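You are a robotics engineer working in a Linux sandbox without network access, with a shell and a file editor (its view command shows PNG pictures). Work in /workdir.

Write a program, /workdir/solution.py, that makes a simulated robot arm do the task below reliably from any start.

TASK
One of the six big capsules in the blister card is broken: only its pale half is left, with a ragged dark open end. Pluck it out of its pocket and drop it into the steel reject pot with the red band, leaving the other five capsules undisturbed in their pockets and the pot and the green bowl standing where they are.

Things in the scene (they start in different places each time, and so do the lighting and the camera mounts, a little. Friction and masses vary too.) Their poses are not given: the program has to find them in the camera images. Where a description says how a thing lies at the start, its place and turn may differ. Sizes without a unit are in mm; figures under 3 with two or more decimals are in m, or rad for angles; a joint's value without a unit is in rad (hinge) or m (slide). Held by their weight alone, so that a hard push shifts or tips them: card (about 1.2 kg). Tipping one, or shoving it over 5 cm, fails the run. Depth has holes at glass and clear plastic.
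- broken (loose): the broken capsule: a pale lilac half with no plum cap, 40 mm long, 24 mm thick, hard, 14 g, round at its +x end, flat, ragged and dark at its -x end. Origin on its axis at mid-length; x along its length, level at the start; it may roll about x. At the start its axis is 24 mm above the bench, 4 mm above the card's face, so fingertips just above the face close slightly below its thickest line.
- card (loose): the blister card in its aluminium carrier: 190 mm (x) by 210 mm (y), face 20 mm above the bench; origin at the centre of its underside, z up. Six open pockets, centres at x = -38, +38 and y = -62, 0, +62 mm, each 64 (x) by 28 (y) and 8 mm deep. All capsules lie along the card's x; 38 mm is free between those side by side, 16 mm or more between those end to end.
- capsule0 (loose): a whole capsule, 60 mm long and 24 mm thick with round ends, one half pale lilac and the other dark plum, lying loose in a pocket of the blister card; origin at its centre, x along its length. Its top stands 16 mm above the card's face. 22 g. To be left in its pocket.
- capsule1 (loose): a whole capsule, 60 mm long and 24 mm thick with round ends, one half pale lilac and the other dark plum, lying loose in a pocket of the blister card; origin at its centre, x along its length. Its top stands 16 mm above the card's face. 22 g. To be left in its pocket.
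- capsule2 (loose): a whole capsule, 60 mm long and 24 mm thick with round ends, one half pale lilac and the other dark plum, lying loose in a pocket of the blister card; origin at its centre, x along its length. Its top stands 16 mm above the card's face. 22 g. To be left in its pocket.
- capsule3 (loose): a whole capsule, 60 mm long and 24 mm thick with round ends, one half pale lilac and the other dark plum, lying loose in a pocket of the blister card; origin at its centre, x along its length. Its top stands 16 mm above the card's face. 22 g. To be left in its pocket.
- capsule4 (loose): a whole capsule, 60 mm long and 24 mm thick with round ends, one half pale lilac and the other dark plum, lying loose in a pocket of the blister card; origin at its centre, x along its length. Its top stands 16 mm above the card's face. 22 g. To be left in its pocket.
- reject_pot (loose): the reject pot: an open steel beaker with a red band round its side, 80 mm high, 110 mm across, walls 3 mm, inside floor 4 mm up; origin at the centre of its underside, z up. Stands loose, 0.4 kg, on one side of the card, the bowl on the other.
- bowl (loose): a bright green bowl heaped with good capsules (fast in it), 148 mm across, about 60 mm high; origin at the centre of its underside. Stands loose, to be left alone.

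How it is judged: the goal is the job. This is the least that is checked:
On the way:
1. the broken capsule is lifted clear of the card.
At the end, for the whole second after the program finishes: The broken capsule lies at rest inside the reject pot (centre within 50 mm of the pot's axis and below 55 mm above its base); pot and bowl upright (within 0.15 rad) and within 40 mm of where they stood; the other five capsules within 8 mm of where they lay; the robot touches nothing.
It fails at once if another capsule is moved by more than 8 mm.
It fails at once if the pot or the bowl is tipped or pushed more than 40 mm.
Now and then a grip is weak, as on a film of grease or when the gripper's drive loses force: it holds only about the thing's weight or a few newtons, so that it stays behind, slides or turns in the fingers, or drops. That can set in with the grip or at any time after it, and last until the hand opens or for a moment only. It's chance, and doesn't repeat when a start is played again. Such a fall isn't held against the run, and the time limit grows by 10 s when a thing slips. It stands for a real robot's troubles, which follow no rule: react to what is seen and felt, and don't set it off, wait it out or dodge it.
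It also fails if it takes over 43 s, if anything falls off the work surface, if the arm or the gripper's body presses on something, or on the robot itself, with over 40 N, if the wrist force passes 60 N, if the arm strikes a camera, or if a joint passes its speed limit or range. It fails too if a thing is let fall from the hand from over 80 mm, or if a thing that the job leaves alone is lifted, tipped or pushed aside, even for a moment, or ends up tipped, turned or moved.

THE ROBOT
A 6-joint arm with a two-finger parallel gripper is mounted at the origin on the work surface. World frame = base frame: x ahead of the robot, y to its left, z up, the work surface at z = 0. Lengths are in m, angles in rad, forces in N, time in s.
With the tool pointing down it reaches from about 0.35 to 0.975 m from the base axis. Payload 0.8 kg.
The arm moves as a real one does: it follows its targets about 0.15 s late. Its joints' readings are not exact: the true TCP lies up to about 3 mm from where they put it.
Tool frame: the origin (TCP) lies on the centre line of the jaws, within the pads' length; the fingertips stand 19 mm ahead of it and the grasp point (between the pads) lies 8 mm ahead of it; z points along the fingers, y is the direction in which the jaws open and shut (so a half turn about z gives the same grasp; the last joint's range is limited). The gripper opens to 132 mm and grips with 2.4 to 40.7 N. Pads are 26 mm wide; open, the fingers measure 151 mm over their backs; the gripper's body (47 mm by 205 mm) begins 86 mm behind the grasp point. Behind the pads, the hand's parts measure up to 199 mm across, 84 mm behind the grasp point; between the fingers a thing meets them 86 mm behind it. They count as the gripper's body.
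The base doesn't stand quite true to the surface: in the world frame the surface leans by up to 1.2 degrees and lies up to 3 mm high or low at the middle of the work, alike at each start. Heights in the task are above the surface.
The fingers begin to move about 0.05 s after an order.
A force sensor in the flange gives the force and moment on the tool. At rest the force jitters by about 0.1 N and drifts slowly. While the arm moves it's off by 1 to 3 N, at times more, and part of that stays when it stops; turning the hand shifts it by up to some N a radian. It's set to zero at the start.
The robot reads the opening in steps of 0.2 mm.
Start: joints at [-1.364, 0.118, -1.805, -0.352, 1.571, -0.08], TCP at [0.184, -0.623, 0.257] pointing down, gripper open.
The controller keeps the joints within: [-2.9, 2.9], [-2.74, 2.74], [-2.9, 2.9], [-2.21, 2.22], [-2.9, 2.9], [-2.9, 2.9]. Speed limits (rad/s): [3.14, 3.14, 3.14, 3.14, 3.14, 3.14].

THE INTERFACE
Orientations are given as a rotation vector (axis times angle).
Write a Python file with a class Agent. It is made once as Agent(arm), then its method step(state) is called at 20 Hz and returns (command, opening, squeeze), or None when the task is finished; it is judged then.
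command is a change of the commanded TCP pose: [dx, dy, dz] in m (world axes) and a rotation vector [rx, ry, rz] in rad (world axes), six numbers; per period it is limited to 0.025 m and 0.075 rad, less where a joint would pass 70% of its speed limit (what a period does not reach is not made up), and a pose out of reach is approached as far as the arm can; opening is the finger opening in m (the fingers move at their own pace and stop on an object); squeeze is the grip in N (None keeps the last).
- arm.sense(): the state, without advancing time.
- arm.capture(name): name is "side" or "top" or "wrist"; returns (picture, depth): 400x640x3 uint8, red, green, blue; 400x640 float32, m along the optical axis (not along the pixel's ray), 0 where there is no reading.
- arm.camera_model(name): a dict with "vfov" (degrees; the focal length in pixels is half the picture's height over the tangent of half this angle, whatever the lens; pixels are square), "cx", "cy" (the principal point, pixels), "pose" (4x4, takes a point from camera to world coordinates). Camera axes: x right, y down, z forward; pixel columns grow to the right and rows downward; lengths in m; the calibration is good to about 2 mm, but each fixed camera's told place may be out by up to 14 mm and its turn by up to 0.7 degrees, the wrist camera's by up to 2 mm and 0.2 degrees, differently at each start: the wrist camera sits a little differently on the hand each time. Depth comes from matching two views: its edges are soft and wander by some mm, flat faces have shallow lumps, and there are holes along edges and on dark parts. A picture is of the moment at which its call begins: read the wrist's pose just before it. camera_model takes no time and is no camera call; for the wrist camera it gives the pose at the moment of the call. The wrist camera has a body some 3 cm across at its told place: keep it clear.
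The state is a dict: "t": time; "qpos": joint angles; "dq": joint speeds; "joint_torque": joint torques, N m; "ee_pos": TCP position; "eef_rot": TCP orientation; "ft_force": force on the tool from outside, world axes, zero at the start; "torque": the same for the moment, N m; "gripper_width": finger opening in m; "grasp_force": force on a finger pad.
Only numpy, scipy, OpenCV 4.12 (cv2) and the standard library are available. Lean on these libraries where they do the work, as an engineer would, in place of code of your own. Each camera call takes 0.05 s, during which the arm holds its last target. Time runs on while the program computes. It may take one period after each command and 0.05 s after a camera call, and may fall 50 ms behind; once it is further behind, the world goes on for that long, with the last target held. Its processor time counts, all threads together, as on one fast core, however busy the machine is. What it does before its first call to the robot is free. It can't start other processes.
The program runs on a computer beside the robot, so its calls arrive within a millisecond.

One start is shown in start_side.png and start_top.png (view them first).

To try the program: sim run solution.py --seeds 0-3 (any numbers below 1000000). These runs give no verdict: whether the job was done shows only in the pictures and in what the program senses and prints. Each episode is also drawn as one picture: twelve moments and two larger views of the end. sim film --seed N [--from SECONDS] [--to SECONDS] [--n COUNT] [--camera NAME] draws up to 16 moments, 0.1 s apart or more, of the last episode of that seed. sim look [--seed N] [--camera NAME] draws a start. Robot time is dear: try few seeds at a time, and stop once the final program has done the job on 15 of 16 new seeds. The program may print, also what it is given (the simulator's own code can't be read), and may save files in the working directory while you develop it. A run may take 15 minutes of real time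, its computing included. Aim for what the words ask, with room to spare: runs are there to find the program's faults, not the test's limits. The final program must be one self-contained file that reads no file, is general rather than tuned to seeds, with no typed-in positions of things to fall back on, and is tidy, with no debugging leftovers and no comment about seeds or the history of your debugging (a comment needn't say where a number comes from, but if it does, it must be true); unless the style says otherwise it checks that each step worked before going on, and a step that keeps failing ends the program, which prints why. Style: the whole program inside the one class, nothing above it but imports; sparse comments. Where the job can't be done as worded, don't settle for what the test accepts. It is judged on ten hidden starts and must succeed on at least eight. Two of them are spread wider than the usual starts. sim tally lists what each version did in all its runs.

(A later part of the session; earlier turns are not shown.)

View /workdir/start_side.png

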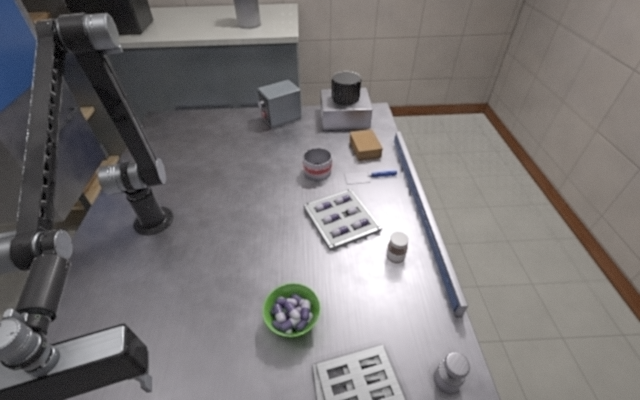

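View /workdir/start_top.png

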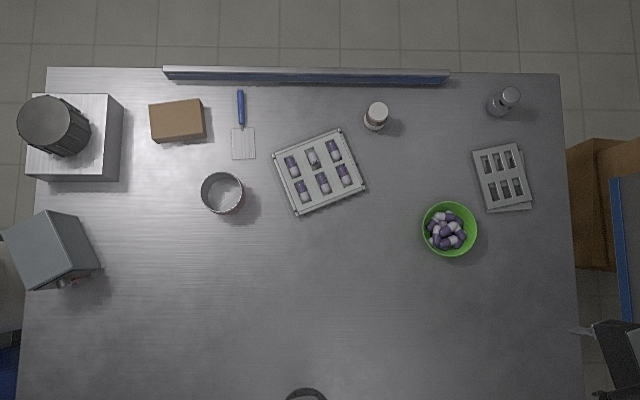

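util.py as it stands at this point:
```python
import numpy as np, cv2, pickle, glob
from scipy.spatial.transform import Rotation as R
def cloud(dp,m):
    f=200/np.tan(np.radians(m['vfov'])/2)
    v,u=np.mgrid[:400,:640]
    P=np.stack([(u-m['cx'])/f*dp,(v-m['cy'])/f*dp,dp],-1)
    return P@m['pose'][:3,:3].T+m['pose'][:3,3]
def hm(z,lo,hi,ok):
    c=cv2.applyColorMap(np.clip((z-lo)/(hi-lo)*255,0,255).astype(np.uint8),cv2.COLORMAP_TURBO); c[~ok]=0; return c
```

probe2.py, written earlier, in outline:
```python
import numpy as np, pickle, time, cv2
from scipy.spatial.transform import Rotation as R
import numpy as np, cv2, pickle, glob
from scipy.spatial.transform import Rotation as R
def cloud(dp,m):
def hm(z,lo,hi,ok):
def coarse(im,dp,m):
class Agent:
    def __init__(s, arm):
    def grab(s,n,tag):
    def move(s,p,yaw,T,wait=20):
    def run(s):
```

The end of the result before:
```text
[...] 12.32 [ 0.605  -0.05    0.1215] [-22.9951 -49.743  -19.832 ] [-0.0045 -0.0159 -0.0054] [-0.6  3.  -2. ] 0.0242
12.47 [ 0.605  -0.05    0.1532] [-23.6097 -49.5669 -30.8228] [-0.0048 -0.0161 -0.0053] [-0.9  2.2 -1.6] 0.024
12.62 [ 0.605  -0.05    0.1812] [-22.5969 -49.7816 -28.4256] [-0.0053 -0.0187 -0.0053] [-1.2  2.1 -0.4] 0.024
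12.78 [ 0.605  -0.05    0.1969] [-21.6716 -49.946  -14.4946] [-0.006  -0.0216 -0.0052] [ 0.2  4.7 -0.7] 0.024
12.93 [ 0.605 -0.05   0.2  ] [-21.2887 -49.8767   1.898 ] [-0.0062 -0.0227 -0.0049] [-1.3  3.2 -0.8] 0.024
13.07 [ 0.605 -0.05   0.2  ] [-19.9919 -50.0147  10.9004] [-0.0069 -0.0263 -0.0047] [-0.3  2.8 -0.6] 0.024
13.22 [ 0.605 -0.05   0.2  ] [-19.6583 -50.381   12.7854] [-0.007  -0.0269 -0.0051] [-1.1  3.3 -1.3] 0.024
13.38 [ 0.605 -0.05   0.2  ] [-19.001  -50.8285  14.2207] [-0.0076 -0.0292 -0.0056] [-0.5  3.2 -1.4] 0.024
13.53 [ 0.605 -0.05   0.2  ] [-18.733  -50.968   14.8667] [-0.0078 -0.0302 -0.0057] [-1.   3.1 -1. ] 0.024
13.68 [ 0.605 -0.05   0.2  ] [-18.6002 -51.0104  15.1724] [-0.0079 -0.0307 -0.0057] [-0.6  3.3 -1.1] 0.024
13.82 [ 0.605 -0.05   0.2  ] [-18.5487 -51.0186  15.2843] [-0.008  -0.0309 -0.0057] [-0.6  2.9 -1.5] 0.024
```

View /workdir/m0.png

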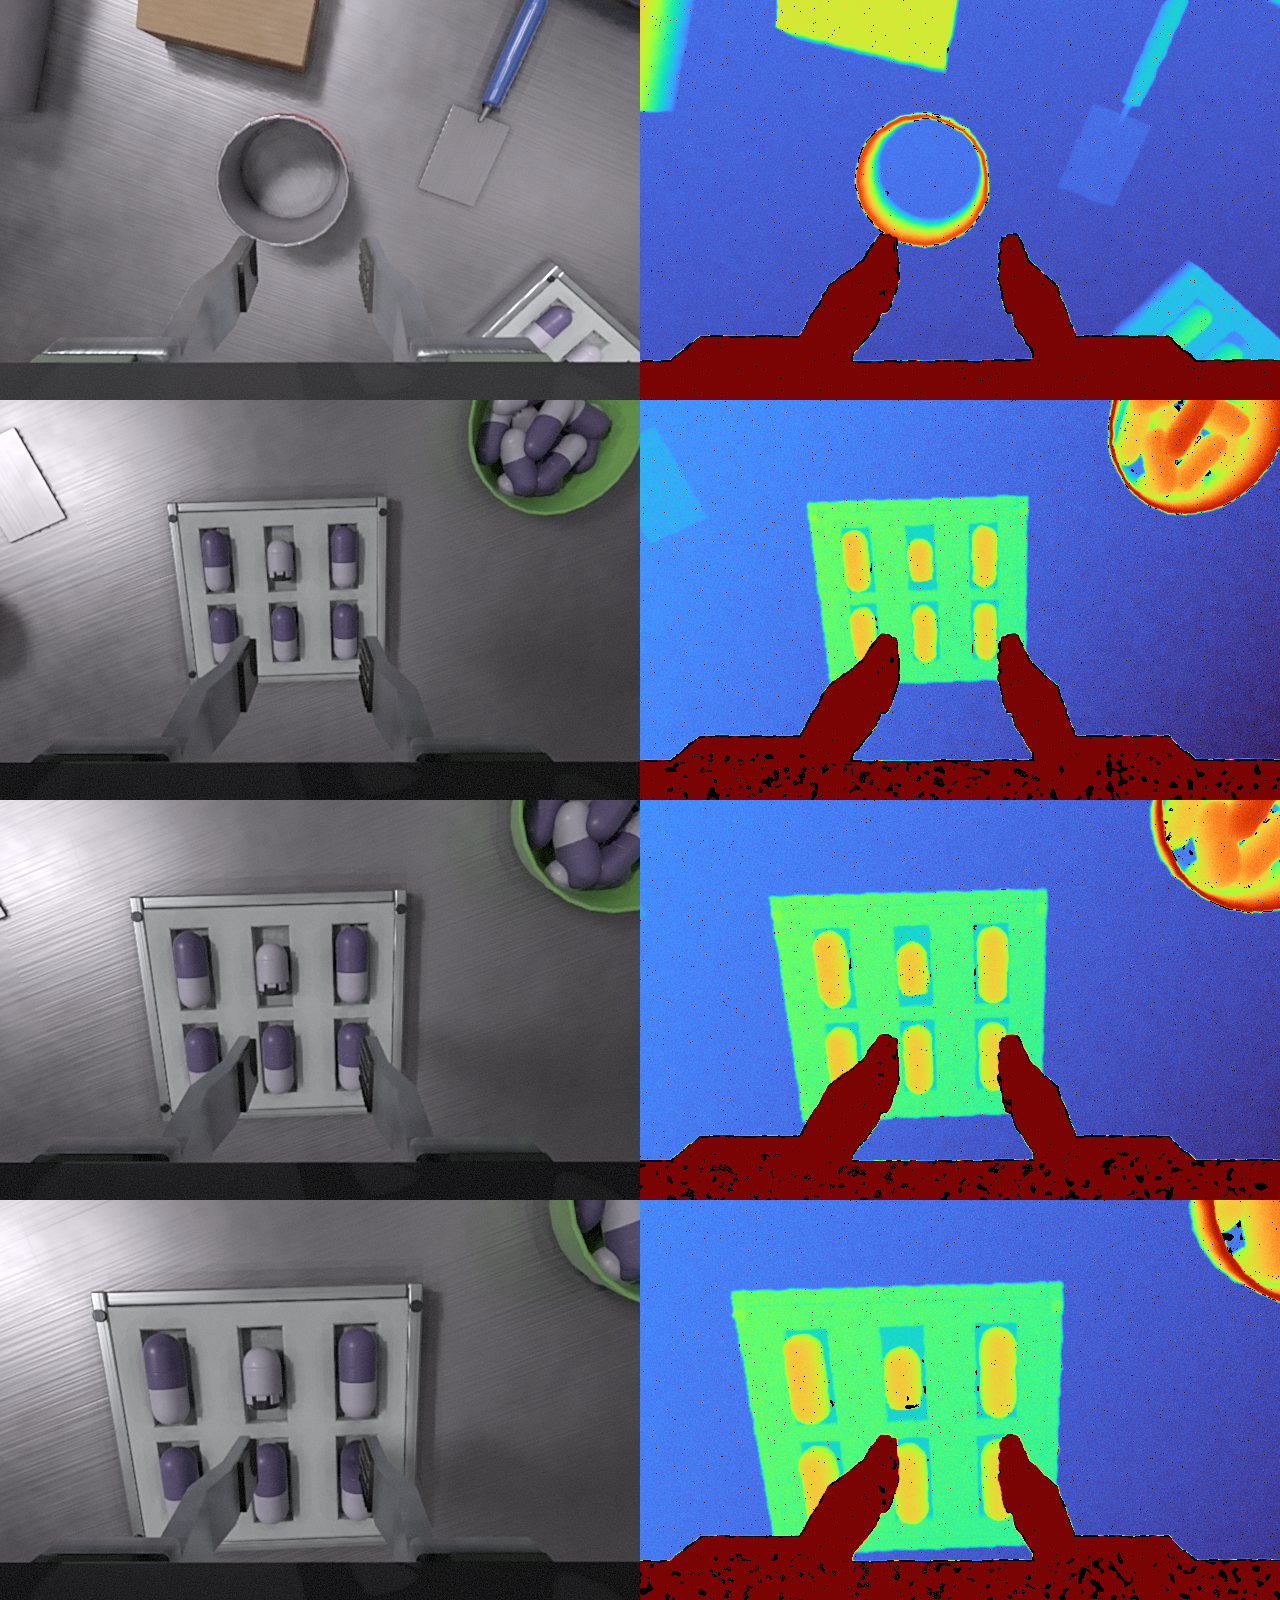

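```bash
cd /workdir; python3 - <<'E'
from util import *
np.set_printoptions(precision=4,suppress=True,linewidth=200)
fs=sorted(glob.glob('data/p2*'))
def tool(d):
    im,dp,m,st=d; P=cloud(dp,m); Rm=R.from_rotvec(st['eef_rot']).as_matrix()
    return (P-st['ee_pos'])@Rm
ims=[]
for f in fs:
    d=pickle.load(open(f,'rb'))
    for n in ['pot','c20','c13','c20b']:
        T=tool(d[n]); dp=d[n][1]
        k=(dp>0)&(T[...,2]<0.035)
        Q=T[k]*1000
        o=[]
        for sg in(-1,1):
            q=Q[(Q[:,1]*sg>0)&(Q[:,2]>-2)&(Q[:,2]<14)]
            o.append((np.percentile(q[:,1],[5,50,95]).round(1),np.percentile(q[:,0],[50,90]).round(1)))
        print(n,d[n][3]['gripper_width'],o)
    T=tool(d['c20']);k=(d['c20'][1]>0)&(T[...,2]<0.04);Q=T[k]*1000
    c=np.zeros((600,1200,3),np.uint8)
    for a,x0 in((1,450),(0,1050)):
        u=(Q[:,a]*4+x0).astype(int);v=(Q[:,2]*4+450).astype(int);o=(u>=0)&(u<1200)&(v>=0)&(v<600);c[v[o],u[o]]=255
    for z in range(-100,30,10): c[z*4+450,::4]=(0,0,255)
    for y in range(-110,120,10): c[::4,y*4+450]=(0,160,0)
    c[450+76]=(255,0,0); c[450,:]=(0,0,255); c[:,450]=(0,255,0);c[:,1050]=(0,255,0)
    ims.append(c)
    rr=[]
    for n in ['pot','c20','c8']:
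        im,dp,m,st=d[n];P=cloud(dp,m); ok=(dp>0)&(abs(P[...,2])<0.03)
        Q=P[ok][::20]; A=np.c_[Q[:,:2],np.ones(len(Q))]; k=Q[:,2]<np.percentile(Q[:,2],50)
        for tol in (0.008,0.005,0.003,0.002,0.002):
            c=np.linalg.lstsq(A[k],Q[k,2],rcond=None)[0]; k=abs(A@c-Q[:,2])<tol
        h=P[...,2]-P[...,:2]@c[:2]-c[2]; print(n,c,c@[0.55,0,1],np.median(h[(h>0.017)&(h<0.023)]))
        rr.append(hm(np.where(h>0.015,h-0.02,h),-0.004,0.004,dp>0))
    cv2.imwrite('m1.png',np.vstack([np.hstack(rr[:2]),np.hstack([rr[2],d['c8'][0][...,::-1]])]))
cv2.imwrite('m0.png',np.vstack(ims))
E
```

View /workdir/m0.png

View /workdir/m1.png

```text
pot 0.05198 [(array([-34.8, -26.2, -25.4]), array([10.6, 14.1])), (array([25.9, 28.1, 35.2]), array([12.9, 14.3]))]
c20 0.05198 [(array([-34.3, -26. , -25.3]), array([10.6, 14. ])), (array([25.7, 28.2, 34.4]), array([12.9, 14.2]))]
c13 0.05198 [(array([-35.3, -26. , -25.4]), array([10.2, 14.2])), (array([25.6, 28. , 37.2]), array([12.9, 14.2]))]
c20b 0.023955999999999998 [(array([-22.4, -14.3, -11.6]), array([12.9, 14.4])), (array([11.9, 15.5, 20.3]), array([13.4, 14.1]))]
pot [ 0.0094  0.0082 -0.0067] -0.0015282475542415623 0.019575729245263226
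c20 [ 0.0123  0.009  -0.0066] 0.00016432617615340286 0.01978281543175555
c8 [ 0.012   0.0091 -0.0069] -0.0002878053618497016 0.019782526512687217
pot 0.05198 [(array([-33.2, -25.9, -25.4]), array([ 8.4, 12.4])), (array([26. , 28.1, 35.4]), array([11.1, 12.5]))]
c20 0.05198 [(array([-35.7, -26. , -25.4]), array([ 7.7, 12.6])), (array([26. , 28.6, 35.3]), array([11.3, 12.4]))]
c13 0.05198 [(array([-35.9, -25.9, -25.3]), array([ 8. , 12.5])), (array([26. , 28.6, 35.7]), array([11.2, 12.4]))]
c20b 0.023955999999999998 [(array([-24.8, -13.7, -11.2]), array([11.2, 12.4])), (array([12.4, 16.2, 22.2]), array([11.6, 12.6]))]
pot [ 0.0111  0.0055 -0.0096] -0.0035300447238961483 0.01980946609467791
c20 [ 0.0125  0.0058 -0.0098] -0.002868136190468471 0.019817213318424967
c8 [ 0.0125  0.0059 -0.0098] -0.0029002549938378546 0.019835023189197686
```

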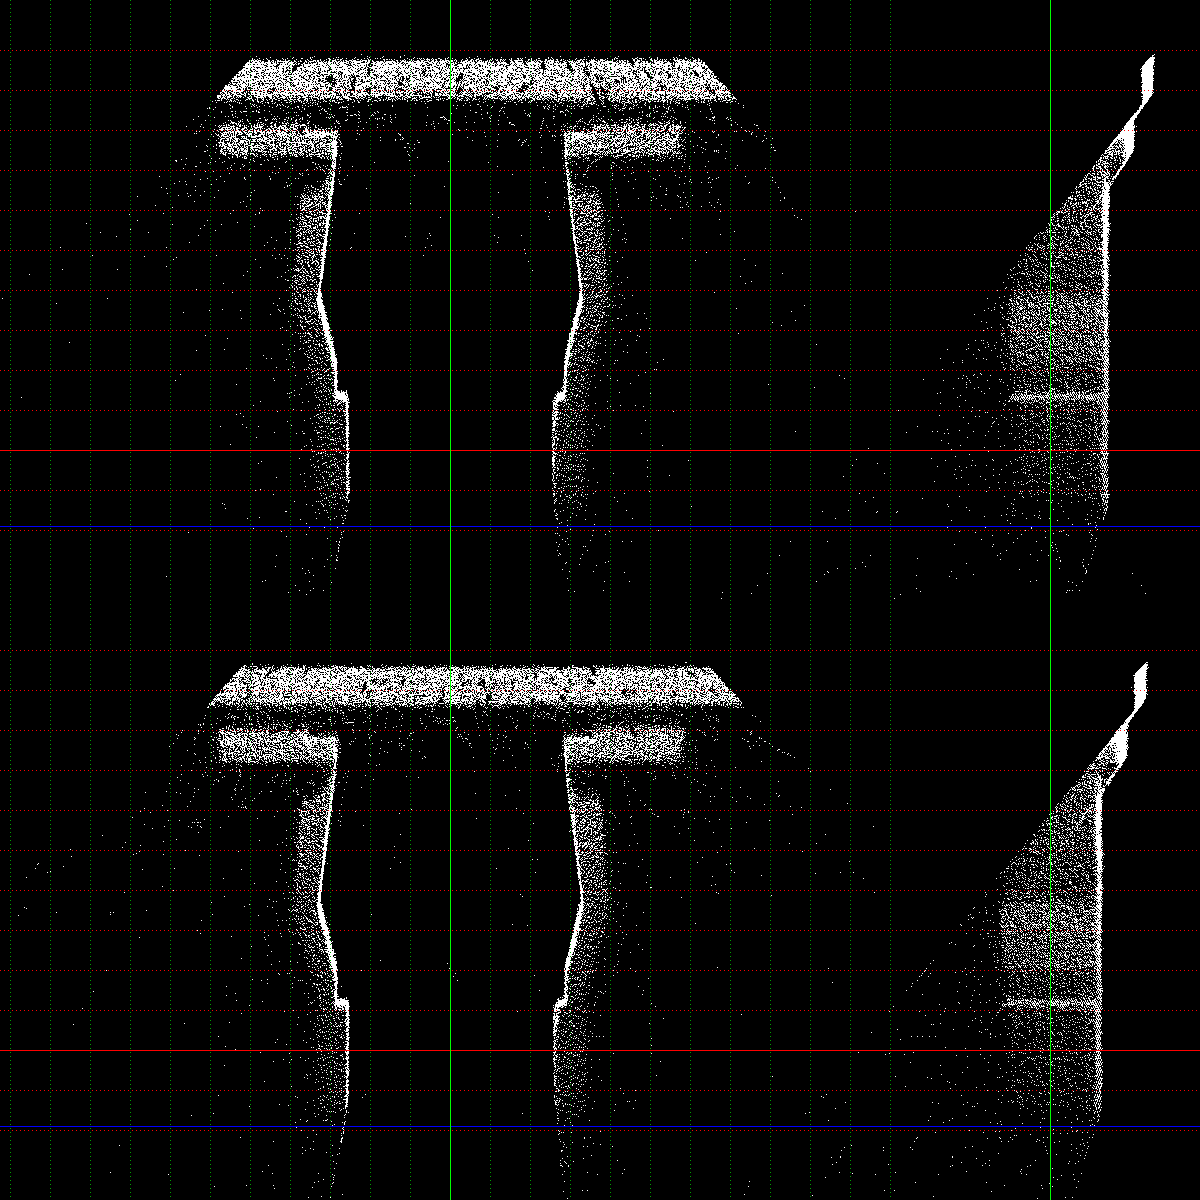

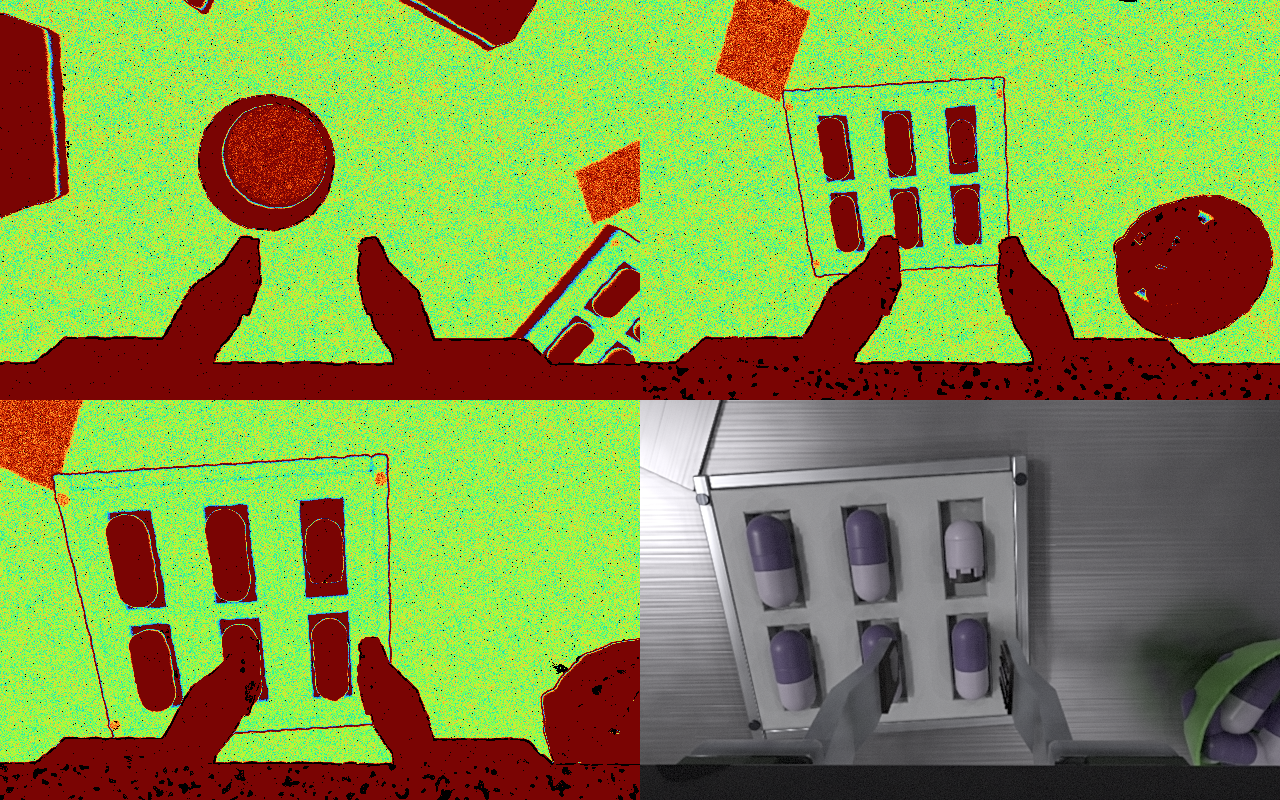

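```bash
cd /workdir; python3 - <<'E'
from util import *
from probe2 import coarse
np.set_printoptions(precision=3,suppress=True,linewidth=200)
for f in sorted(glob.glob('data/start*')):
    d=pickle.load(open(f,'rb'))
    im,dp,m,st=d['wrist']; dp=cv2.medianBlur(dp,5);P=cloud(dp,m); T=(P-st['ee_pos'])@R.from_rotvec(st['eef_rot']).as_matrix()
    k=(dp>0)&(abs(T[...,0])<0.008)&(abs(T[...,2])<0.008); y=T[k][:,1]*1000
    print('pads',np.median(y[y<0]),np.median(y[y>0]),(y<0).sum(),(y>0).sum(),st['gripper_width'])
    im,dp,m,st=d['top'];P=cloud(dp,m);c,card,pot=coarse(im,dp,m);h=P[...,2]-P[...,:2]@c[:2]-c[2]
    n,l,s,_=cv2.connectedComponentsWithStats(((h>0.008)&(dp>0)).astype(np.uint8))
    if f.endswith('446.pkl'):
      for i in range(1,n):
        if s[i,4]>150: q=P[l==i]; print('  ',q[:,:2].min(0),q[:,:2].max(0),np.percentile(h[l==i],[50,98]))
    r=np.linalg.norm(P[...,:2]-card[1],axis=-1)<0.1
    cap=im[r&(h>0.03)].astype(float); face=np.median(im[r&(abs(h-0.02)<0.003)],0); g=cap[:,1]
    print('  face',face,'pale',np.median(cap[g>np.percentile(g,70)],0),'plum',np.median(cap[g<np.percentile(g,30)],0),'bench',np.median(im[abs(h)<0.003],0))
    for cam in('top','side'):
        im,dp,m,st=d[cam];P=cloud(dp,m);hsv=cv2.cvtColor(im,cv2.COLOR_RGB2HSV)
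        red=((hsv[...,0]<8)|(hsv[...,0]>168))&(hsv[...,1]>80)&(dp>0); near=np.linalg.norm(P[...,:2]-pot[1],axis=-1)<0.09
        print('  red',cam,(red&near).sum(),(red&~near&(P[...,2]>0)).sum())
for f in sorted(glob.glob('data/p2*')):
    d=pickle.load(open(f,'rb'));im,dp,m,st=d['c13'];P=cloud(dp,m);h=P[...,2]
    r=(np.linalg.norm(P[...,:2]-st['ee_pos'][:2],axis=-1)<0.11)&(dp>0)
    cap=im[r&(h>0.03)&(h<0.04)].astype(float); face=np.median(im[r&(abs(h-0.02)<0.003)],0); g=cap[:,1]
    print('wrist face',face,'pale',np.median(cap[g>np.percentile(g,70)],0),'plum',np.median(cap[g<np.percentile(g,30)],0),'bench',np.median(im[abs(h)<0.005],0))
E
```

```text
pads -67.19167452746346 65.21088740729903 537 439 0.132436
   [ 0.893 -0.406] [0.943 0.433] [0.048 0.063]
   [ 0.802 -0.607] [ 0.902 -0.506] [0.054 0.105]
   [0.599 0.531] [0.862 0.786] [0.101 0.203]
   [0.769 0.045] [0.87  0.093] [0.016 0.023]
   [0.713 0.301] [0.847 0.469] [0.049 0.054]
   [ 0.696 -0.227] [ 0.78  -0.155] [0.082 0.088]
   [ 0.525 -0.622] [ 0.728 -0.454] [0.014 0.021]
   [0.499 0.274] [0.659 0.437] [0.04  0.053]
   [0.331 0.019] [0.567 0.267] [0.02  0.036]
   [0.302 0.565] [0.525 0.794] [0.148 0.154]
   [ 0.293 -0.295] [ 0.417 -0.162] [0.039 0.07 ]
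   [ 0.104 -0.853] [ 0.28  -0.481] [0.381 0.482]
   [ 0.03  -0.036] [0.088 0.067] [0.017 0.196]
  face [164. 166. 164.] pale [169. 164. 174.] plum [68.5 62.  82. ] bench [109. 111. 112.]
  red top 0 18
  red side 116 3
pads -65.69928021448533 66.46519502702677 507 487 0.132436
  face [147. 149. 148.] pale [154. 151. 161.] plum [68. 63. 82.] bench [100.  98. 100.]
  red top 30 37
  red side 74 5
pads -65.62889163663138 66.8650028772286 536 439 0.132436
  face [142. 142. 140.] pale [152. 147. 156.] plum [67. 60. 79.] bench [104. 103. 102.]
  red top 61 46
  red side 41 0
pads -65.19669032582908 66.95695710234189 523 446 0.132436
  face [126. 128. 128.] pale [129. 126. 136.] plum [54. 50. 66.] bench [95. 97. 99.]
  red top 14 17
  red side 57 10
pads -65.93965980177967 66.40314590966516 562 452 0.132436
  face [143. 144. 144.] pale [150. 146. 158.] plum [67. 61. 81.] bench [114. 112. 118.]
  red top 9 25
  red side 28 2
pads -65.294987326968 66.70140938445638 436 499 0.132436
  face [137.  138.5 138. ] pale [145. 140. 150.] plum [60. 54. 71.] bench [ 99.  95. 100.]
  red top 0 5
  red side 128 3
wrist face [144. 146. 147.] pale [146. 141. 154.] plum [64. 57. 80.] bench [102. 100. 103.]
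wrist face [131. 131. 133.] pale [134. 129. 142.] plum [58. 51. 73.] bench [89. 89. 91.]
```

```bash
cd /workdir; cat > solution.py <<'E'
from itertools import product
from types import SimpleNamespace

import cv2
import numpy as np
from scipy.optimize import least_squares
from scipy.spatial.transform import Rotation


class Agent:
    """Plucks the broken capsule out of the blister card and drops it into the reject pot.

    Points are (x, y, height above the bench); a height of the hand is that of its fingertips.
    """

    PERIOD = 0.05
    TIME_LIMIT = 43.0
    TIP = 0.019
    WIDE = 0.132
    SQUEEZE = 18.0
    TOUCH = 4.0
    RADIUS = 0.012
    LENGTH = 0.040
    FACE = 0.020
    CARD_HALF = np.array([0.095, 0.105])
    POCKETS = np.array(list(product((-0.038, 0.038), (-0.062, 0.0, 0.062))))
    POT_WALL = 0.0535
    BOWL_RADIUS = 0.074
    SURVEY, CRUISE, RELEASE = 0.19, 0.125, 0.032

    def __init__(self, arm):
        self.arm = arm
        self.opening = self.WIDE
        self.planes = {}
        self.pad_offset = 0.0
        self.script = self.job()

    def step(self, state):
        self.state = state
        try:
            return next(self.script), self.opening, self.SQUEEZE
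        except StopIteration:
            return None
        except RuntimeError as why:
            print(f"Stopped: {why}")
            return None

    # ---- the job

    def job(self):
        self.target = self.measured()
        self.before = {name: self.view(name) for name in ("top", "side")}
        card, pot = self.survey()

        view = yield from self.look(pot, self.SURVEY, self.azimuth(pot), exact=True)
        self.centre_on_pads(view)
        self.pot = self.fit_pot(view, pot)
        self.clutter[:, :2] += self.pot - pot
        self.bowl += self.pot - pot

        card = card + self.pot - pot
        view = yield from self.look(card, self.SURVEY, self.azimuth(card))
        spot = self.read_card(view, card)
        yaw = self.card_yaw

        for tries_left in range(5, -1, -1):
            view, broken = yield from self.locate(spot, yaw)
            if self.in_pot(broken.centre):
                break
            if not tries_left:
                raise RuntimeError("the broken capsule could not be brought to the pot in five tries")
            yield from self.transfer(view, broken)
            spot, yaw = self.state["ee_pos"][:2], self.target[3]
        print("The broken capsule lies in the reject pot.")
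        if self.state["t"] < self.TIME_LIMIT - 6:
            yield from self.inspect_card()

    def locate(self, spot, yaw):
        """Finds the broken capsule, starting at spot, and waits for it to lie still."""
        guesses, deadline = None, self.state["t"] + 15
        while self.state["t"] < deadline:
            first = self.find_broken((yield from self.look(spot, self.CRUISE, yaw)))
            if first is None:
                if guesses is None:
                    guesses = self.changes() + [self.pot, self.card]
                if not guesses:
                    break
                spot = guesses.pop(0)
                continue
            guesses = None
            while first is not None and self.state["t"] < deadline:
                if np.linalg.norm(first.centre[:2] - spot) > 0.05:
                    spot = first.centre[:2]
                    break
                yield from self.hold(0.2)
                view = self.view("wrist")
                second = self.find_broken(view)
                if second is not None and np.linalg.norm(second.centre - first.centre) < 0.001:
                    return view, second
                first = second
        raise RuntimeError("the broken capsule was not found lying still")

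    def transfer(self, view, broken):
        """One try at moving the capsule to the pot; it ends with the hand empty and raised."""
        if (yield from self.pick(self.plan_grasp(view, broken))):
            if (yield from self.carry()):
                self.opening = min(self.state["gripper_width"] + 0.016, 0.05)
                yield from self.hold(0.5)
            else:
                print("The capsule slipped from the fingers; looking for it.")
        yield from self.glide(self.above(self.CRUISE), 0.25)
        yield from self.hold(0.15)

    def pick(self, grasp):
        self.opening = grasp.opening
        yield from self.glide(self.goal(grasp.xy, self.CRUISE, grasp.yaw), 0.3)
        yield from self.arrive(self.goal(grasp.xy, grasp.hover, grasp.yaw), 0.15, 0.001)
        yield from self.lower_to_touch(grasp.tips)
        if self.height() > grasp.highest:
            print("The fingers met something on the way down; trying again.")
            return False
        self.opening = 0.0
        steady = 0
        for _ in range(24):
            width = self.state["gripper_width"]
            yield from self.hold(self.PERIOD)
            closed = grasp.opening - width > 0.002 and abs(self.state["gripper_width"] - width) < 0.0003
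            steady = steady + 1 if closed else 0
            if steady >= 3:
                break
        if abs(self.state["gripper_width"] - grasp.width) < 0.006 and self.state["grasp_force"] > 1.0:
            return True
        print("The fingers did not close firmly on the capsule; trying again.")
        self.opening = grasp.opening
        yield from self.hold(0.35)
        return False

    def carry(self):
        """Lifts the capsule and lowers it into the pot; false as soon as it is lost."""
        yaw = self.release_yaw()
        for goal, speed in ((self.above(self.CRUISE), 0.15), (self.goal(self.pot, self.CRUISE, yaw), 0.22)):
            if not (yield from self.glide(goal, speed, self.empty)):
                return False
        yield from self.hold(0.15)
        rest = self.state["ft_force"]
        yield from self.glide(self.goal(self.pot, self.RELEASE, yaw), 0.15,
                              lambda: self.empty() or np.linalg.norm(self.state["ft_force"] - rest) > 10)
        yield from self.hold(0.25)
        if self.empty():
            return False
        if self.height() > 0.07:
            raise RuntimeError("the way down into the pot is blocked")
        return True

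    def empty(self):
        return self.state["gripper_width"] < self.RADIUS

    def inspect_card(self):
        view = yield from self.look(self.card, self.SURVEY, self.card_yaw)
        seen = [c.centre for c in self.capsules_on_card(view, self.card) if c.whole]
        if len(seen) != 5:
            raise RuntimeError(f"{len(seen)} whole capsules are seen on the card, not five")
        shift = max(np.linalg.norm(seen - c.centre, axis=1).min() for c in self.whole)
        print(f"Five whole capsules are on the card, within {shift * 1000:.1f} mm of where they lay.")

    # ---- grasp planning

    def plan_grasp(self, view, broken):
        """The grip, across the capsule if there is room, that keeps the hand clear of all else."""
        centre, axis = broken.centre, broken.axis
        on_card = centre[2] > self.FACE and self.over_card(centre, 0.0)
        tips = max((self.FACE if on_card else 0.0) - 0.002, centre[2] - 0.009)
        points = view.points[::2, ::2][view.valid[::2, ::2]]
        points = points[(np.linalg.norm(points[:, :2] - centre[:2], axis=1) < 0.14)
                        & (points[:, 2] > max(tips, self.FACE if on_card else 0.0) + 0.004)]
        points = points[(self.off_broken(points, centre, axis) > 0.007) | (self.off_whole(points) < 0.002)]
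        _, keep = np.unique(np.round(points / 0.003) @ [1e6, 1e3, 1], return_index=True)
        points = np.vstack([points[keep], self.clutter_near(centre, 0.12)])

        heading = np.arctan2(axis[1], axis[0])
        if abs(axis[2]) > 0.85:
            grips = [(turn, 2 * self.RADIUS, 0.0) for turn in np.arange(0, np.pi, np.pi / 8)]
        else:
            grips = [(turn, 2 * self.RADIUS, abs(turn) * 0.01) for turn in (0.0, -0.25, 0.25)]
            if abs(axis[2]) < 0.35:
                grips.append((np.pi / 2, self.LENGTH, 0.004))
        best = None
        for (turn, width, cost), gap, slide, aside in product(
                grips, (0.012, 0.007, 0.004), (0.0, -0.006, 0.006), (0.0, -0.003, 0.003)):
            yaw = self.facing_out(heading + turn, centre)
            xy = centre[:2] + self.turned(np.array([slide, aside]), yaw)
            room = min(self.clearance(points, xy, tips, yaw, width + 2 * gap), gap - abs(aside))
            score = min(room, 0.009) - cost - 0.2 * abs(slide) - 0.3 * abs(aside)
            if room > 0.001 and (best is None or score > best.score):
                best = SimpleNamespace(score=score, xy=xy, yaw=yaw, width=width, opening=width + 2 * gap, tips=tips,
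                                       hover=centre[2] + 0.018 + 0.008 * abs(axis[2]), highest=centre[2] + 0.002)
        if best is None:
            raise RuntimeError("there is no room for the fingers beside the broken capsule")
        return best

    def release_yaw(self):
        points = self.clutter_near(self.pot, 0.10)
        yaws = self.azimuth(self.pot) + np.linspace(-1.6, 1.6, 33)
        return max(yaws, key=lambda yaw: min(self.clearance(points, self.pot, self.RELEASE, yaw, 0.05), 0.04)
                   - 0.005 * abs(yaw - self.target[3]))

    def clutter_near(self, place, height):
        near = np.linalg.norm(self.clutter[:, :2] - place[:2], axis=1) < 0.2
        return self.clutter[near & (self.clutter[:, 2] > height)]

    def clearance(self, points, xy, tips, yaw, opening):
        """Least sideways room between the points and the hand, taken as a stack of boxes."""
        x, y = np.abs(self.turned(points[:, :2] - xy, -yaw)).T
        boxes = ((0.0, 0.014, opening / 2 + 0.010), (0.028, 0.015, opening / 2 + 0.015),
                 (0.080, 0.024, 0.103), (0.135, 0.090, 0.050))
        return min(np.maximum(x - half_x, y - half_y)[points[:, 2] > tips + start].min(initial=1.0)
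                   for start, half_x, half_y in boxes)

    # ---- perception

    def view(self, name):
        state, model = self.arm.sense(), self.arm.camera_model(name)
        picture, depth = self.arm.capture(name)
        wrist = name == "wrist"
        depth = cv2.medianBlur(depth, 5 if wrist else 3)
        focal = depth.shape[0] / 2 / np.tan(np.radians(model["vfov"]) / 2)
        rows, columns = np.indices(depth.shape, np.float32)
        rays = np.dstack([(columns - model["cx"]) / focal, (rows - model["cy"]) / focal, np.ones_like(depth)])
        local = (rays * depth[..., None]).astype(np.float32)
        valid, in_tool = depth > 0, None
        pose = np.array(model["pose"])
        if wrist:
            tool = np.eye(4)
            tool[:3, :3], tool[:3, 3] = Rotation.from_rotvec(state["eef_rot"]).as_matrix(), state["ee_pos"]
            in_tool = cv2.transform(local, (np.linalg.inv(tool) @ pose)[:3])
            hand = valid & (in_tool[..., 2] < self.TIP + 0.005) & (np.abs(in_tool[..., 0]) < 0.035)
            valid &= cv2.dilate(hand.astype(np.uint8), np.ones((13, 13))) == 0
            pose[:3, 3] -= self.pad_offset * tool[:3, 1]
        points = cv2.transform(local, pose[:3])
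        if wrist or name not in self.planes:
            self.planes[name] = self.fit_bench(points[::4, ::4][valid[::4, ::4]], self.planes.get(name))
        a, b, c = self.planes[name]
        points[..., 2] -= a * points[..., 0] + b * points[..., 1] + c
        return SimpleNamespace(picture=picture, hsv=cv2.cvtColor(picture, cv2.COLOR_RGB2HSV), points=points,
                               valid=valid, in_tool=in_tool, pixel=depth / focal)

    def fit_bench(self, points, plane):
        """The bench as z = a x + b y + c, refined from an earlier fit if there is one."""
        design = np.c_[points[:, :2], np.ones(len(points))]
        bands = (0.04, 0.015, 0.008, 0.005, 0.003) if plane is None else (0.008, 0.004, 0.002)
        plane = np.zeros(3) if plane is None else plane
        for band in bands:
            near = np.abs(design @ plane - points[:, 2]) < band
            if near.sum() < 500:
                raise RuntimeError("the bench is not seen")
            plane = np.linalg.lstsq(design[near], points[near, 2], rcond=None)[0]
        return plane

    def survey(self):
        """Rough places of the card, the pot, the bowl and whatever is tall, from the fixed cameras."""
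        top, cell, corner, shape = self.before["top"], 0.005, np.array([0.15, -0.75]), (170, 300)

        def gridded(points, values, combine):
            index = np.round((points[:, :2] - corner) / cell).astype(int)
            inside = ((index >= 0) & (index < shape)).all(axis=1)
            grid = np.zeros(shape, np.float32)
            combine.at(grid, tuple(index[inside].T), values[inside])
            return grid

        def share(mask, inner, outer):
            radius = np.hypot(*np.mgrid[-35:36, -35:36]) * cell
            ring = (radius >= inner) & (radius < outer)
            return cv2.filter2D(mask.astype(np.float32), -1, ring / ring.sum(), borderType=cv2.BORDER_CONSTANT)

        def peak(score, least, what):
            if score.max() < least:
                raise RuntimeError(f"the {what} is not seen from above")
            return corner + cell * np.array(np.unravel_index(score.argmax(), shape))

        points = top.points[top.valid]
        points = points[np.linalg.norm(points[:, :2] - self.state["ee_pos"][:2], axis=1) > 0.15]
        heights = gridded(points, points[:, 2], np.maximum)
        self.clutter = points[(points[:, 2] > 0.06) & (points[:, 2] < 0.3)][::3]

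        slab = (heights > 0.014) & (heights < 0.042)
        card = peak(share(slab, 0, 0.10) - 0.3 * share(slab, 0.145, 0.165)
                    + share(slab & (heights > 0.028), 0, 0.10), 0.7, "card")

        red = np.vstack([v.points[v.valid & ((v.hsv[..., 0] < 8) | (v.hsv[..., 0] > 168)) & (v.hsv[..., 1] > 80)]
                         for v in self.before.values()])
        band = cv2.boxFilter(gridded(red, np.abs(red[:, 2] - 0.04) < 0.04, np.add), -1, (33, 33), normalize=False)
        rim = (heights > 0.04) & (heights < 0.095)
        pot = peak(share(rim, 0.048, 0.058) - share(heights > 0.025, 0, 0.035) - share(rim, 0.067, 0.077)
                   + 0.3 * np.minimum(band / 20, 1), 0.6, "reject pot")

        green = top.points[top.valid & (np.abs(top.hsv[..., 0] - 55.0) < 20) & (top.hsv[..., 1] > 100)]
        green = gridded(green, green[:, 2] > 0.02, np.maximum)
        self.bowl = peak(share(green, 0.055, self.BOWL_RADIUS), 0.15, "green bowl")
        return card, pot

    def centre_on_pads(self, view):
        """The camera's sideways mounting error, from where it sees the two open pads."""
        x, y, z = view.in_tool.reshape(-1, 3).T
        y = y[(np.abs(x) < 0.008) & (np.abs(z) < 0.008)]
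        if min((y < 0).sum(), (y > 0).sum()) > 50:
            self.pad_offset = np.clip((np.median(y[y < 0]) + np.median(y[y > 0])) / 2, -0.003, 0.003)

    def fit_pot(self, view, guess):
        points = view.points[view.valid]
        wall = points[(np.linalg.norm(points[:, :2] - guess, axis=1) < 0.095) & (np.abs(points[:, 2] - 0.072) < 0.012)]
        if len(wall) > 100:
            fit = least_squares(lambda c: np.linalg.norm(wall[:, :2] - c, axis=1) - self.POT_WALL, guess,
                                loss="cauchy", f_scale=0.003)
            if np.median(np.abs(fit.fun)) < 0.004:
                return fit.x
        raise RuntimeError("the pot's rim is not seen from close by")

    def blobs(self, view, mask):
        """Points and median colour of each patch of the mask that has about a capsule's area."""
        mask = cv2.morphologyEx((mask & view.valid).astype(np.uint8), cv2.MORPH_OPEN, np.ones((5, 5)))
        count, labels = cv2.connectedComponents(mask)
        areas = np.bincount(labels.ravel(), view.pixel.ravel() ** 2)
        return [(view.points[labels == i], view.picture[labels == i].astype(float))
                for i in range(1, count) if 2.5e-4 < areas[i] < 2e-3]

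    def tint(self, colours):
        """How purple: about 0 for the card, 0.05 for lilac and 0.2 for plum."""
        return (colours[:, 0] + colours[:, 2]) / (2 * colours[:, 1] + 1) - 1

    def capsules_on_card(self, view, card):
        near = np.linalg.norm(view.points[..., :2] - card, axis=-1) < 0.13
        found = []
        for points, colours in self.blobs(view, near & (np.abs(view.points[..., 2] - 0.036) < 0.008)):
            mean, axes = cv2.PCACompute(points[:, :2].copy(), None)
            low, high = np.percentile((points[:, :2] - mean) @ axes.T, [0.5, 99.5], axis=0)
            length, width = high - low
            if 0.015 < width < 0.032 and 0.028 < length < 0.07:
                plum = np.mean(self.tint(colours) > 0.13)
                found.append(SimpleNamespace(centre=mean[0] + (low + high) / 2 @ axes, axis=axes[0],
                                             whole=length > 0.048 and plum > 0.15))
        return found

    def read_card(self, view, guess):
        """Notes the card's pose and the five whole capsules; returns where the broken one lies."""
        found = self.capsules_on_card(view, guess)
        self.whole = [c for c in found if c.whole]
        if len(found) != 6 or len(self.whole) != 5:
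            raise RuntimeError(f"{len(found)} capsules are seen on the card, {len(self.whole)} of them whole")
        middle = np.mean([c.centre for c in found], axis=0)
        yaw = np.angle(sum(complex(*c.axis) ** 2 for c in self.whole)) / 2
        centres = np.array([c.centre for c in self.whole])
        apart = np.linalg.norm(self.turned(centres - middle, -yaw)[:, None] - self.POCKETS, axis=-1)
        pockets = self.POCKETS[apart.argmin(axis=1)]
        fit = least_squares(lambda p: (p[:2] + self.turned(pockets, p[2]) - centres).ravel(), [*middle, yaw])
        if np.abs(fit.fun).max() > 0.008:
            raise RuntimeError("the capsules seen do not match the card's pockets")
        self.card, self.card_yaw = fit.x[:2], self.facing_out(fit.x[2], middle)
        return next(c.centre for c in found if not c.whole)

    def find_broken(self, view):
        """The broken capsule's pose, wherever it lies in a wrist view, or None."""
        height = view.points[..., 2]
        mask = view.valid & (height > 0.010) & (height < 0.075) & (view.hsv[..., 1] < 90)
        points = view.points[mask]
        mask[mask] = ((~self.over_card(points, 0.005) | (points[:, 2] > self.FACE + 0.006))
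                      & (self.off_whole(points) > 0.004)
                      & (np.abs(np.linalg.norm(points[:, :2] - self.pot, axis=1) - self.POT_WALL) > 0.006)
                      & ((np.linalg.norm(points[:, :2] - self.bowl, axis=1) > self.BOWL_RADIUS)
                         | (points[:, 2] < 0.026)))
        fits = [self.fit_broken(points) for points, colours in self.blobs(view, mask)
                if 0.02 < np.median(self.tint(colours)) < 0.14]
        return min((f for f in fits if f.misfit < 0.0015), key=lambda f: f.misfit, default=None)

    def fit_broken(self, points):
        points = points[::max(len(points) // 300, 1)].astype(float)
        mean, axes = cv2.PCACompute(points[:, :2].copy(), None)
        top, heading = np.percentile(points[:, 2], 95), np.arctan2(axes[0, 1], axes[0, 0])

        def axis(p):
            return np.array([np.cos(p[3]) * np.cos(p[4]), np.sin(p[3]) * np.cos(p[4]), np.sin(p[4])])

        starts = ([top - self.RADIUS, heading, 0.0], [top - self.RADIUS, heading + np.pi, 0.0],
                  [top - self.LENGTH / 2, heading, 1.4])
        fit = min((least_squares(lambda p: self.off_broken(points, p[:3], axis(p)), [*mean[0], *start],
                                 loss="soft_l1", f_scale=0.001, x_scale=[1, 1, 1, 50, 50], max_nfev=20)
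                   for start in starts), key=lambda f: f.cost)
        return SimpleNamespace(centre=fit.x[:3], axis=axis(fit.x), misfit=np.mean(np.abs(fit.fun)))

    def off_broken(self, points, centre, axis):
        """Signed distance from the broken capsule's surface, round at one end and flat at the other."""
        along = (points - centre) @ axis
        across = np.linalg.norm(points - centre - along[:, None] * axis, axis=1)
        dome = np.maximum(along - (self.LENGTH / 2 - self.RADIUS), 0)
        return np.maximum(np.hypot(across, dome) - self.RADIUS, -along - self.LENGTH / 2)

    def off_whole(self, points):
        """Signed distance from the nearest whole capsule's surface."""
        distances = []
        for capsule in self.whole:
            offset = points[:, :2] - capsule.centre
            along = np.clip(offset @ capsule.axis, -0.018, 0.018)
            flat = np.linalg.norm(offset - along[:, None] * capsule.axis, axis=1)
            distances.append(np.hypot(flat, points[:, 2] - 0.024) - self.RADIUS)
        return np.min(distances, axis=0)

    def changes(self):
        """Places, likeliest first, where the fixed cameras see something low that was not there before."""
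        found = []
        for name, before in self.before.items():
            now = self.view(name)
            height = now.points[..., 2]
            near_tall = cv2.dilate((now.valid & (height > 0.09)).astype(np.uint8), np.ones((7, 7))) > 0
            new = (now.valid & before.valid & ~near_tall & (height - before.points[..., 2] > 0.009)
                   & (height > 0.012) & (height < 0.065))
            count, labels = cv2.connectedComponents(
                cv2.morphologyEx(new.astype(np.uint8), cv2.MORPH_OPEN, np.ones((4, 4))))
            for i in range(1, count):
                xy = np.median(now.points[labels == i][:, :2], axis=0)
                if 0.25 < np.linalg.norm(xy) < 1.0:
                    found.append((abs(np.sum(now.pixel[labels == i] ** 2) - 8e-4), xy))
        return [xy for _, xy in sorted(found, key=lambda f: f[0])[:3]]

    def over_card(self, points, margin):
        return (np.abs(self.turned(points[..., :2] - self.card, -self.card_yaw)) < self.CARD_HALF + margin).all(axis=-1)

    def in_pot(self, point):
        return np.linalg.norm(point[:2] - self.pot) < 0.048 and point[2] < 0.04

    # ---- motion: a pose is (reach, azimuth, z, yaw, tilt about x, tilt about y)

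    def turned(self, xy, angle):
        return xy @ np.array([[np.cos(angle), np.sin(angle)], [-np.sin(angle), np.cos(angle)]])

    def azimuth(self, xy):
        return np.arctan2(xy[1], xy[0])

    def facing_out(self, yaw, xy):
        """Of the two yaws that give the same grip, the one nearer to pointing away from the base."""
        return self.azimuth(xy) + (yaw - self.azimuth(xy) + np.pi / 2) % np.pi - np.pi / 2

    def goal(self, xy, height, yaw):
        a, b, c = self.planes.get("wrist", np.zeros(3))
        return np.array([np.hypot(*xy), self.azimuth(xy), a * xy[0] + b * xy[1] + c + height + self.TIP, yaw, b, -a])

    def above(self, height):
        return self.goal(self.cartesian(self.target)[0][:2], height, self.target[3])

    def height(self):
        x, y, z = self.state["ee_pos"]
        return z - self.planes["wrist"] @ [x, y, 1] - self.TIP

    def cartesian(self, pose):
        reach, azimuth, z, yaw, tilt_x, tilt_y = pose
        return (np.array([reach * np.cos(azimuth), reach * np.sin(azimuth), z]),
                Rotation.from_rotvec([tilt_x, tilt_y, 0]) * Rotation.from_euler("xz", [np.pi, yaw]))

    def measured(self):
        position, axes = self.state["ee_pos"], Rotation.from_rotvec(self.state["eef_rot"]).as_matrix()
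        azimuth = self.azimuth(position)
        yaw = azimuth + (self.azimuth(axes[:, 0]) - azimuth + np.pi) % (2 * np.pi) - np.pi
        return np.array([np.hypot(*position[:2]), azimuth, position[2], yaw, axes[1, 2], -axes[0, 2]])

    def command(self, pose):
        (old_position, old_turn), (position, turn) = self.cartesian(self.target), self.cartesian(pose)
        self.target = pose
        return np.r_[position - old_position, (turn * old_turn.inv()).as_rotvec()]

    def hold(self, seconds):
        for _ in range(round(seconds / self.PERIOD)):
            yield np.zeros(6)

    def glide(self, goal, speed, abort=lambda: False):
        """Moves smoothly, along an arc about the base; false if aborted."""
        start, change = self.target, goal - self.target
        distance = np.linalg.norm(change[:3] * [1, max(start[0], goal[0]), 1])
        turn = max(abs(change[3]), abs(change[3] - change[1]))
        seconds = max(np.pi / 2 * max(distance / speed, turn / 1.3), np.sqrt(3.5 * distance), np.sqrt(turn / 2))
        steps = max(int(np.ceil(seconds / self.PERIOD)), 1)
        for i in range(1, steps + 1):
            if abort():
                return False
            yield self.command(start + change * (1 - np.cos(np.pi * i / steps)) / 2)
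        return True

    def arrive(self, goal, speed, tolerance):
        """Moves, lets the arm come to rest, and makes up what it fell short by."""
        for _ in range(3):
            yield from self.glide(goal, speed)
            yield from self.hold(0.2)
            for _ in range(10):
                last = self.state["ee_pos"]
                yield from self.hold(0.1)
                if np.linalg.norm(self.state["ee_pos"] - last) < 0.0003:
                    break
            if np.linalg.norm(self.state["ee_pos"] - self.cartesian(goal)[0]) < tolerance:
                return
            self.target = self.measured()
        if np.linalg.norm(self.state["ee_pos"] - self.cartesian(goal)[0]) > 3 * tolerance:
            raise RuntimeError("the arm does not reach its target")

    def look(self, xy, height, yaw, exact=False):
        """A wrist view of xy between the open fingers."""
        self.opening = self.WIDE
        yaw = np.clip(yaw, self.azimuth(xy) - 1.6, self.azimuth(xy) + 1.6)
        xy = xy - self.turned(np.array([0.03, 0.0]), yaw)
        xy = xy * np.clip(np.hypot(*xy), 0.36, 0.9) / np.hypot(*xy)
        tall = self.clutter_near(xy, 0.10)
        tall = tall[np.linalg.norm(tall[:, :2] - xy, axis=1) < 0.12, 2]
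        goal = self.goal(xy, max(height, tall.max(initial=0) + 0.025), yaw)
        if exact:
            yield from self.arrive(goal, 0.42, 0.002)
        else:
            yield from self.glide(goal, 0.42)
            yield from self.hold(0.35)
        return self.view("wrist")

    def lower_to_touch(self, height):
        """Lowers the fingertips gently; if they touch something first, backs off to just above it."""
        rest, bottom = self.state["ft_force"][2], self.above(height)[2]
        waited = 0
        while waited < 5:
            if self.state["ft_force"][2] - rest > self.TOUCH:
                yield from self.glide(self.above(self.height() + 0.001), 0.03)
                yield from self.hold(0.25)
                return
            left = self.target[2] - bottom
            waited += left < 1e-6
            pose = self.target.copy()
            pose[2] -= min(left, np.clip(0.2 * (left - 0.003), 0.0006, 0.002))
            yield self.command(pose)
E
cat > dev_tail.py <<'E'


import pickle, time, os
Base = Agent
class Agent(Base):
    DROP = None
    def __init__(self, arm):
        super().__init__(arm)
        self.log=[]; self.shots=[]; self.tag=time.time_ns()
        cap=arm.capture
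        outer=self
        class A:
            def sense(s): s.st=arm.sense(); return s.st
            def camera_model(s,n): s.m=arm.camera_model(n); return s.m
            def capture(s,n):
                im,dp=arm.capture(n); outer.shots.append((n,im,dp,s.m,s.st)); return im,dp
        self.arm=A()
    def step(self, st):
        try: o=super().step(st)
        except Exception:
            self.save(); raise
        self.log.append((st,self.cartesian(self.target)[0],self.opening,self.height() if 'wrist' in self.planes else 0))
        if o is None: print('end',round(st['t'],2)); self.save()
        return o
    def save(self):
        print('tag',self.tag); pickle.dump(dict(log=self.log,shots=self.shots),open(f'data/run_{self.tag}.pkl','wb'))
    def find_broken(self,v):
        b=super().find_broken(v)
        print(' t=%.2f broken'%self.state['t'], b and (b.centre.round(4),b.axis.round(2),round(b.misfit*1e3,2))); return b
    def plan_grasp(self,v,b):
        g=super().plan_grasp(v,b); print(' grasp',{k:np.round(x,4).tolist() for k,x in vars(g).items()}); return g
    def pick(self,g):
        ok=yield from super().pick(g)
        print(' t=%.2f pick'%self.state['t'],ok,'h %.4f w %.4f f %.1f'%(self.height(),self.state['gripper_width'],self.state['grasp_force']),self.state['ft_force'].round(1),'pot',self.pot.round(3)); return ok
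E
cat > offline.py <<'E'
import pickle,glob,sys,time,numpy as np
from solution import Agent
class Fake:
    def __init__(s): s.cur=None
    def sense(s): return s.cur[3]
    def camera_model(s,n):
        if isinstance(s.src,dict) and n!='wrist': s.cur=s.src[n]
        return s.cur[2]
    def capture(s,n): return s.cur[0],s.cur[1]
if __name__=='__main__':
  np.set_printoptions(precision=4,suppress=True,linewidth=200)
  for f in sorted(glob.glob('data/start*')+glob.glob('data/p2*')):
    d=pickle.load(open(f,'rb')); arm=Fake(); arm.src=d; arm.cur=d['top']; a=Agent(arm); a.state=d['top'][3]
    t=time.process_time()
    a.before={n:a.view(n) for n in('top','side')}; card,pot=a.survey(); print(card,pot,a.bowl,time.process_time()-t)
    if 'pot' in d:
        arm.cur=d['pot']; v=a.view('wrist'); a.centre_on_pads(v); a.pot=a.fit_pot(v,pot); print(' pot',a.pot,a.pad_offset)
        arm.cur=d['c20']; v=a.view('wrist')
        for c in a.capsules_on_card(v,card): print('  ',c)
        try: print(a.read_card(v,card),a.card,a.card_yaw)
        except RuntimeError as e: print(e); continue
        for n in('c20','c13','c8'):
            t=time.process_time(); arm.cur=d[n]; v=a.view('wrist');t1=time.process_time(); b=a.find_broken(v); t2=time.process_time(); print(b); print(a.plan_grasp(v,b),t1-t,t2-t1,time.process_time()-t2)
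E
OMP_NUM_THREADS=1 python3 offline.py
```

```text
[ 0.535 -0.11 ] [0.65  0.255] [ 0.595 -0.385] 0.421504318
 pot [0.6489 0.2681] 0.0001392737
   namespace(centre=array([ 0.552 , -0.1739]), axis=array([ 0.944, -0.33 ], dtype=float32), whole=np.True_)
   namespace(centre=array([ 0.5906, -0.0567]), axis=array([ 0.9462, -0.3236], dtype=float32), whole=np.True_)
   namespace(centre=array([ 0.5702, -0.1148]), axis=array([ 0.9543, -0.2988], dtype=float32), whole=np.False_)
   namespace(centre=array([ 0.4806, -0.1492]), axis=array([ 0.9302, -0.367 ], dtype=float32), whole=np.True_)
   namespace(centre=array([ 0.4995, -0.0916]), axis=array([ 0.9436, -0.3312], dtype=float32), whole=np.True_)
   namespace(centre=array([ 0.5265, -0.0344]), axis=array([ 0.8325, -0.554 ], dtype=float32), whole=np.False_)
6 capsules are seen on the card, 4 of them whole
[ 0.605 -0.055] [0.55  0.395] [ 0.52 -0.33] 0.3746419040000002
 pot [0.5391 0.3947] 0.00023704395
   namespace(centre=array([ 0.6355, -0.0486]), axis=array([0.9983, 0.0577], dtype=float32), whole=np.True_)
   namespace(centre=array([0.6321, 0.0137]), axis=array([0.9984, 0.0574], dtype=float32), whole=np.True_)
   namespace(centre=array([ 0.6376, -0.1104]), axis=array([0.9967, 0.0806], dtype=float32), whole=np.False_)
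   namespace(centre=array([ 0.5635, -0.1144]), axis=array([0.999 , 0.0446], dtype=float32), whole=np.True_)
   namespace(centre=array([ 0.5599, -0.0531]), axis=array([0.9956, 0.0938], dtype=float32), whole=np.True_)
   namespace(centre=array([0.5568, 0.0095]), axis=array([0.9979, 0.0652], dtype=float32), whole=np.True_)
[ 0.6376 -0.1104] [ 0.5978 -0.0505] 0.055957322767427486
namespace(centre=array([ 0.638 , -0.1102,  0.0237]), axis=array([0.9972, 0.0697, 0.0285]), misfit=np.float64(0.0002968431208158766))
namespace(score=0.009, xy=array([ 0.638 , -0.1102]), yaw=np.float64(0.06982414691488437), width=0.024, opening=0.048, tips=0.018000000000000002, hover=np.float64(0.04195422945989206), highest=np.float64(0.025726465066955785)) 0.023942797000000127 0.07241628000000011 0.018573012999999694
namespace(centre=array([ 0.638 , -0.1103,  0.0238]), axis=array([0.9991, 0.032 , 0.0274]), misfit=np.float64(0.0003444736661166512))
namespace(score=0.009, xy=array([ 0.638 , -0.1103]), yaw=np.float64(0.03204354665551312), width=0.024, opening=0.048, tips=0.018000000000000002, hover=np.float64(0.04197022756066388), highest=np.float64(0.02575120626943496)) 0.023718608000000252 0.07262788699999989 0.01953939899999968
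namespace(centre=array([ 0.6381, -0.1102,  0.0238]), axis=array([0.9989, 0.0372, 0.0292]), misfit=np.float64(0.00028396943995613393))
namespace(score=0.009, xy=array([ 0.6381, -0.1102]), yaw=np.float64(0.037197631692936994), width=0.024, opening=0.048, tips=0.018000000000000002, hover=np.float64(0.04202895105107274), highest=np.float64(0.025795106206177705)) 0.02102048199999995 0.0924344020000003 0.020732263999999834
[0.45 0.14] [ 0.355 -0.22 ] [0.57  0.345] 0.23110744500000013
[ 0.535 -0.11 ] [0.65  0.255] [ 0.595 -0.385] 0.3101503560000003
[ 0.605 -0.055] [0.55  0.395] [ 0.52 -0.33] 0.33122783499999997
[ 0.63  -0.135] [0.415 0.315] [ 0.48 -0.38] 0.31595746300000016
[0.56 0.08] [ 0.485 -0.37 ] [0.525 0.33 ] 0.317065854
[0.63 0.  ] [ 0.425 -0.22 ] [0.475 0.36 ] 0.4229217710000004
```

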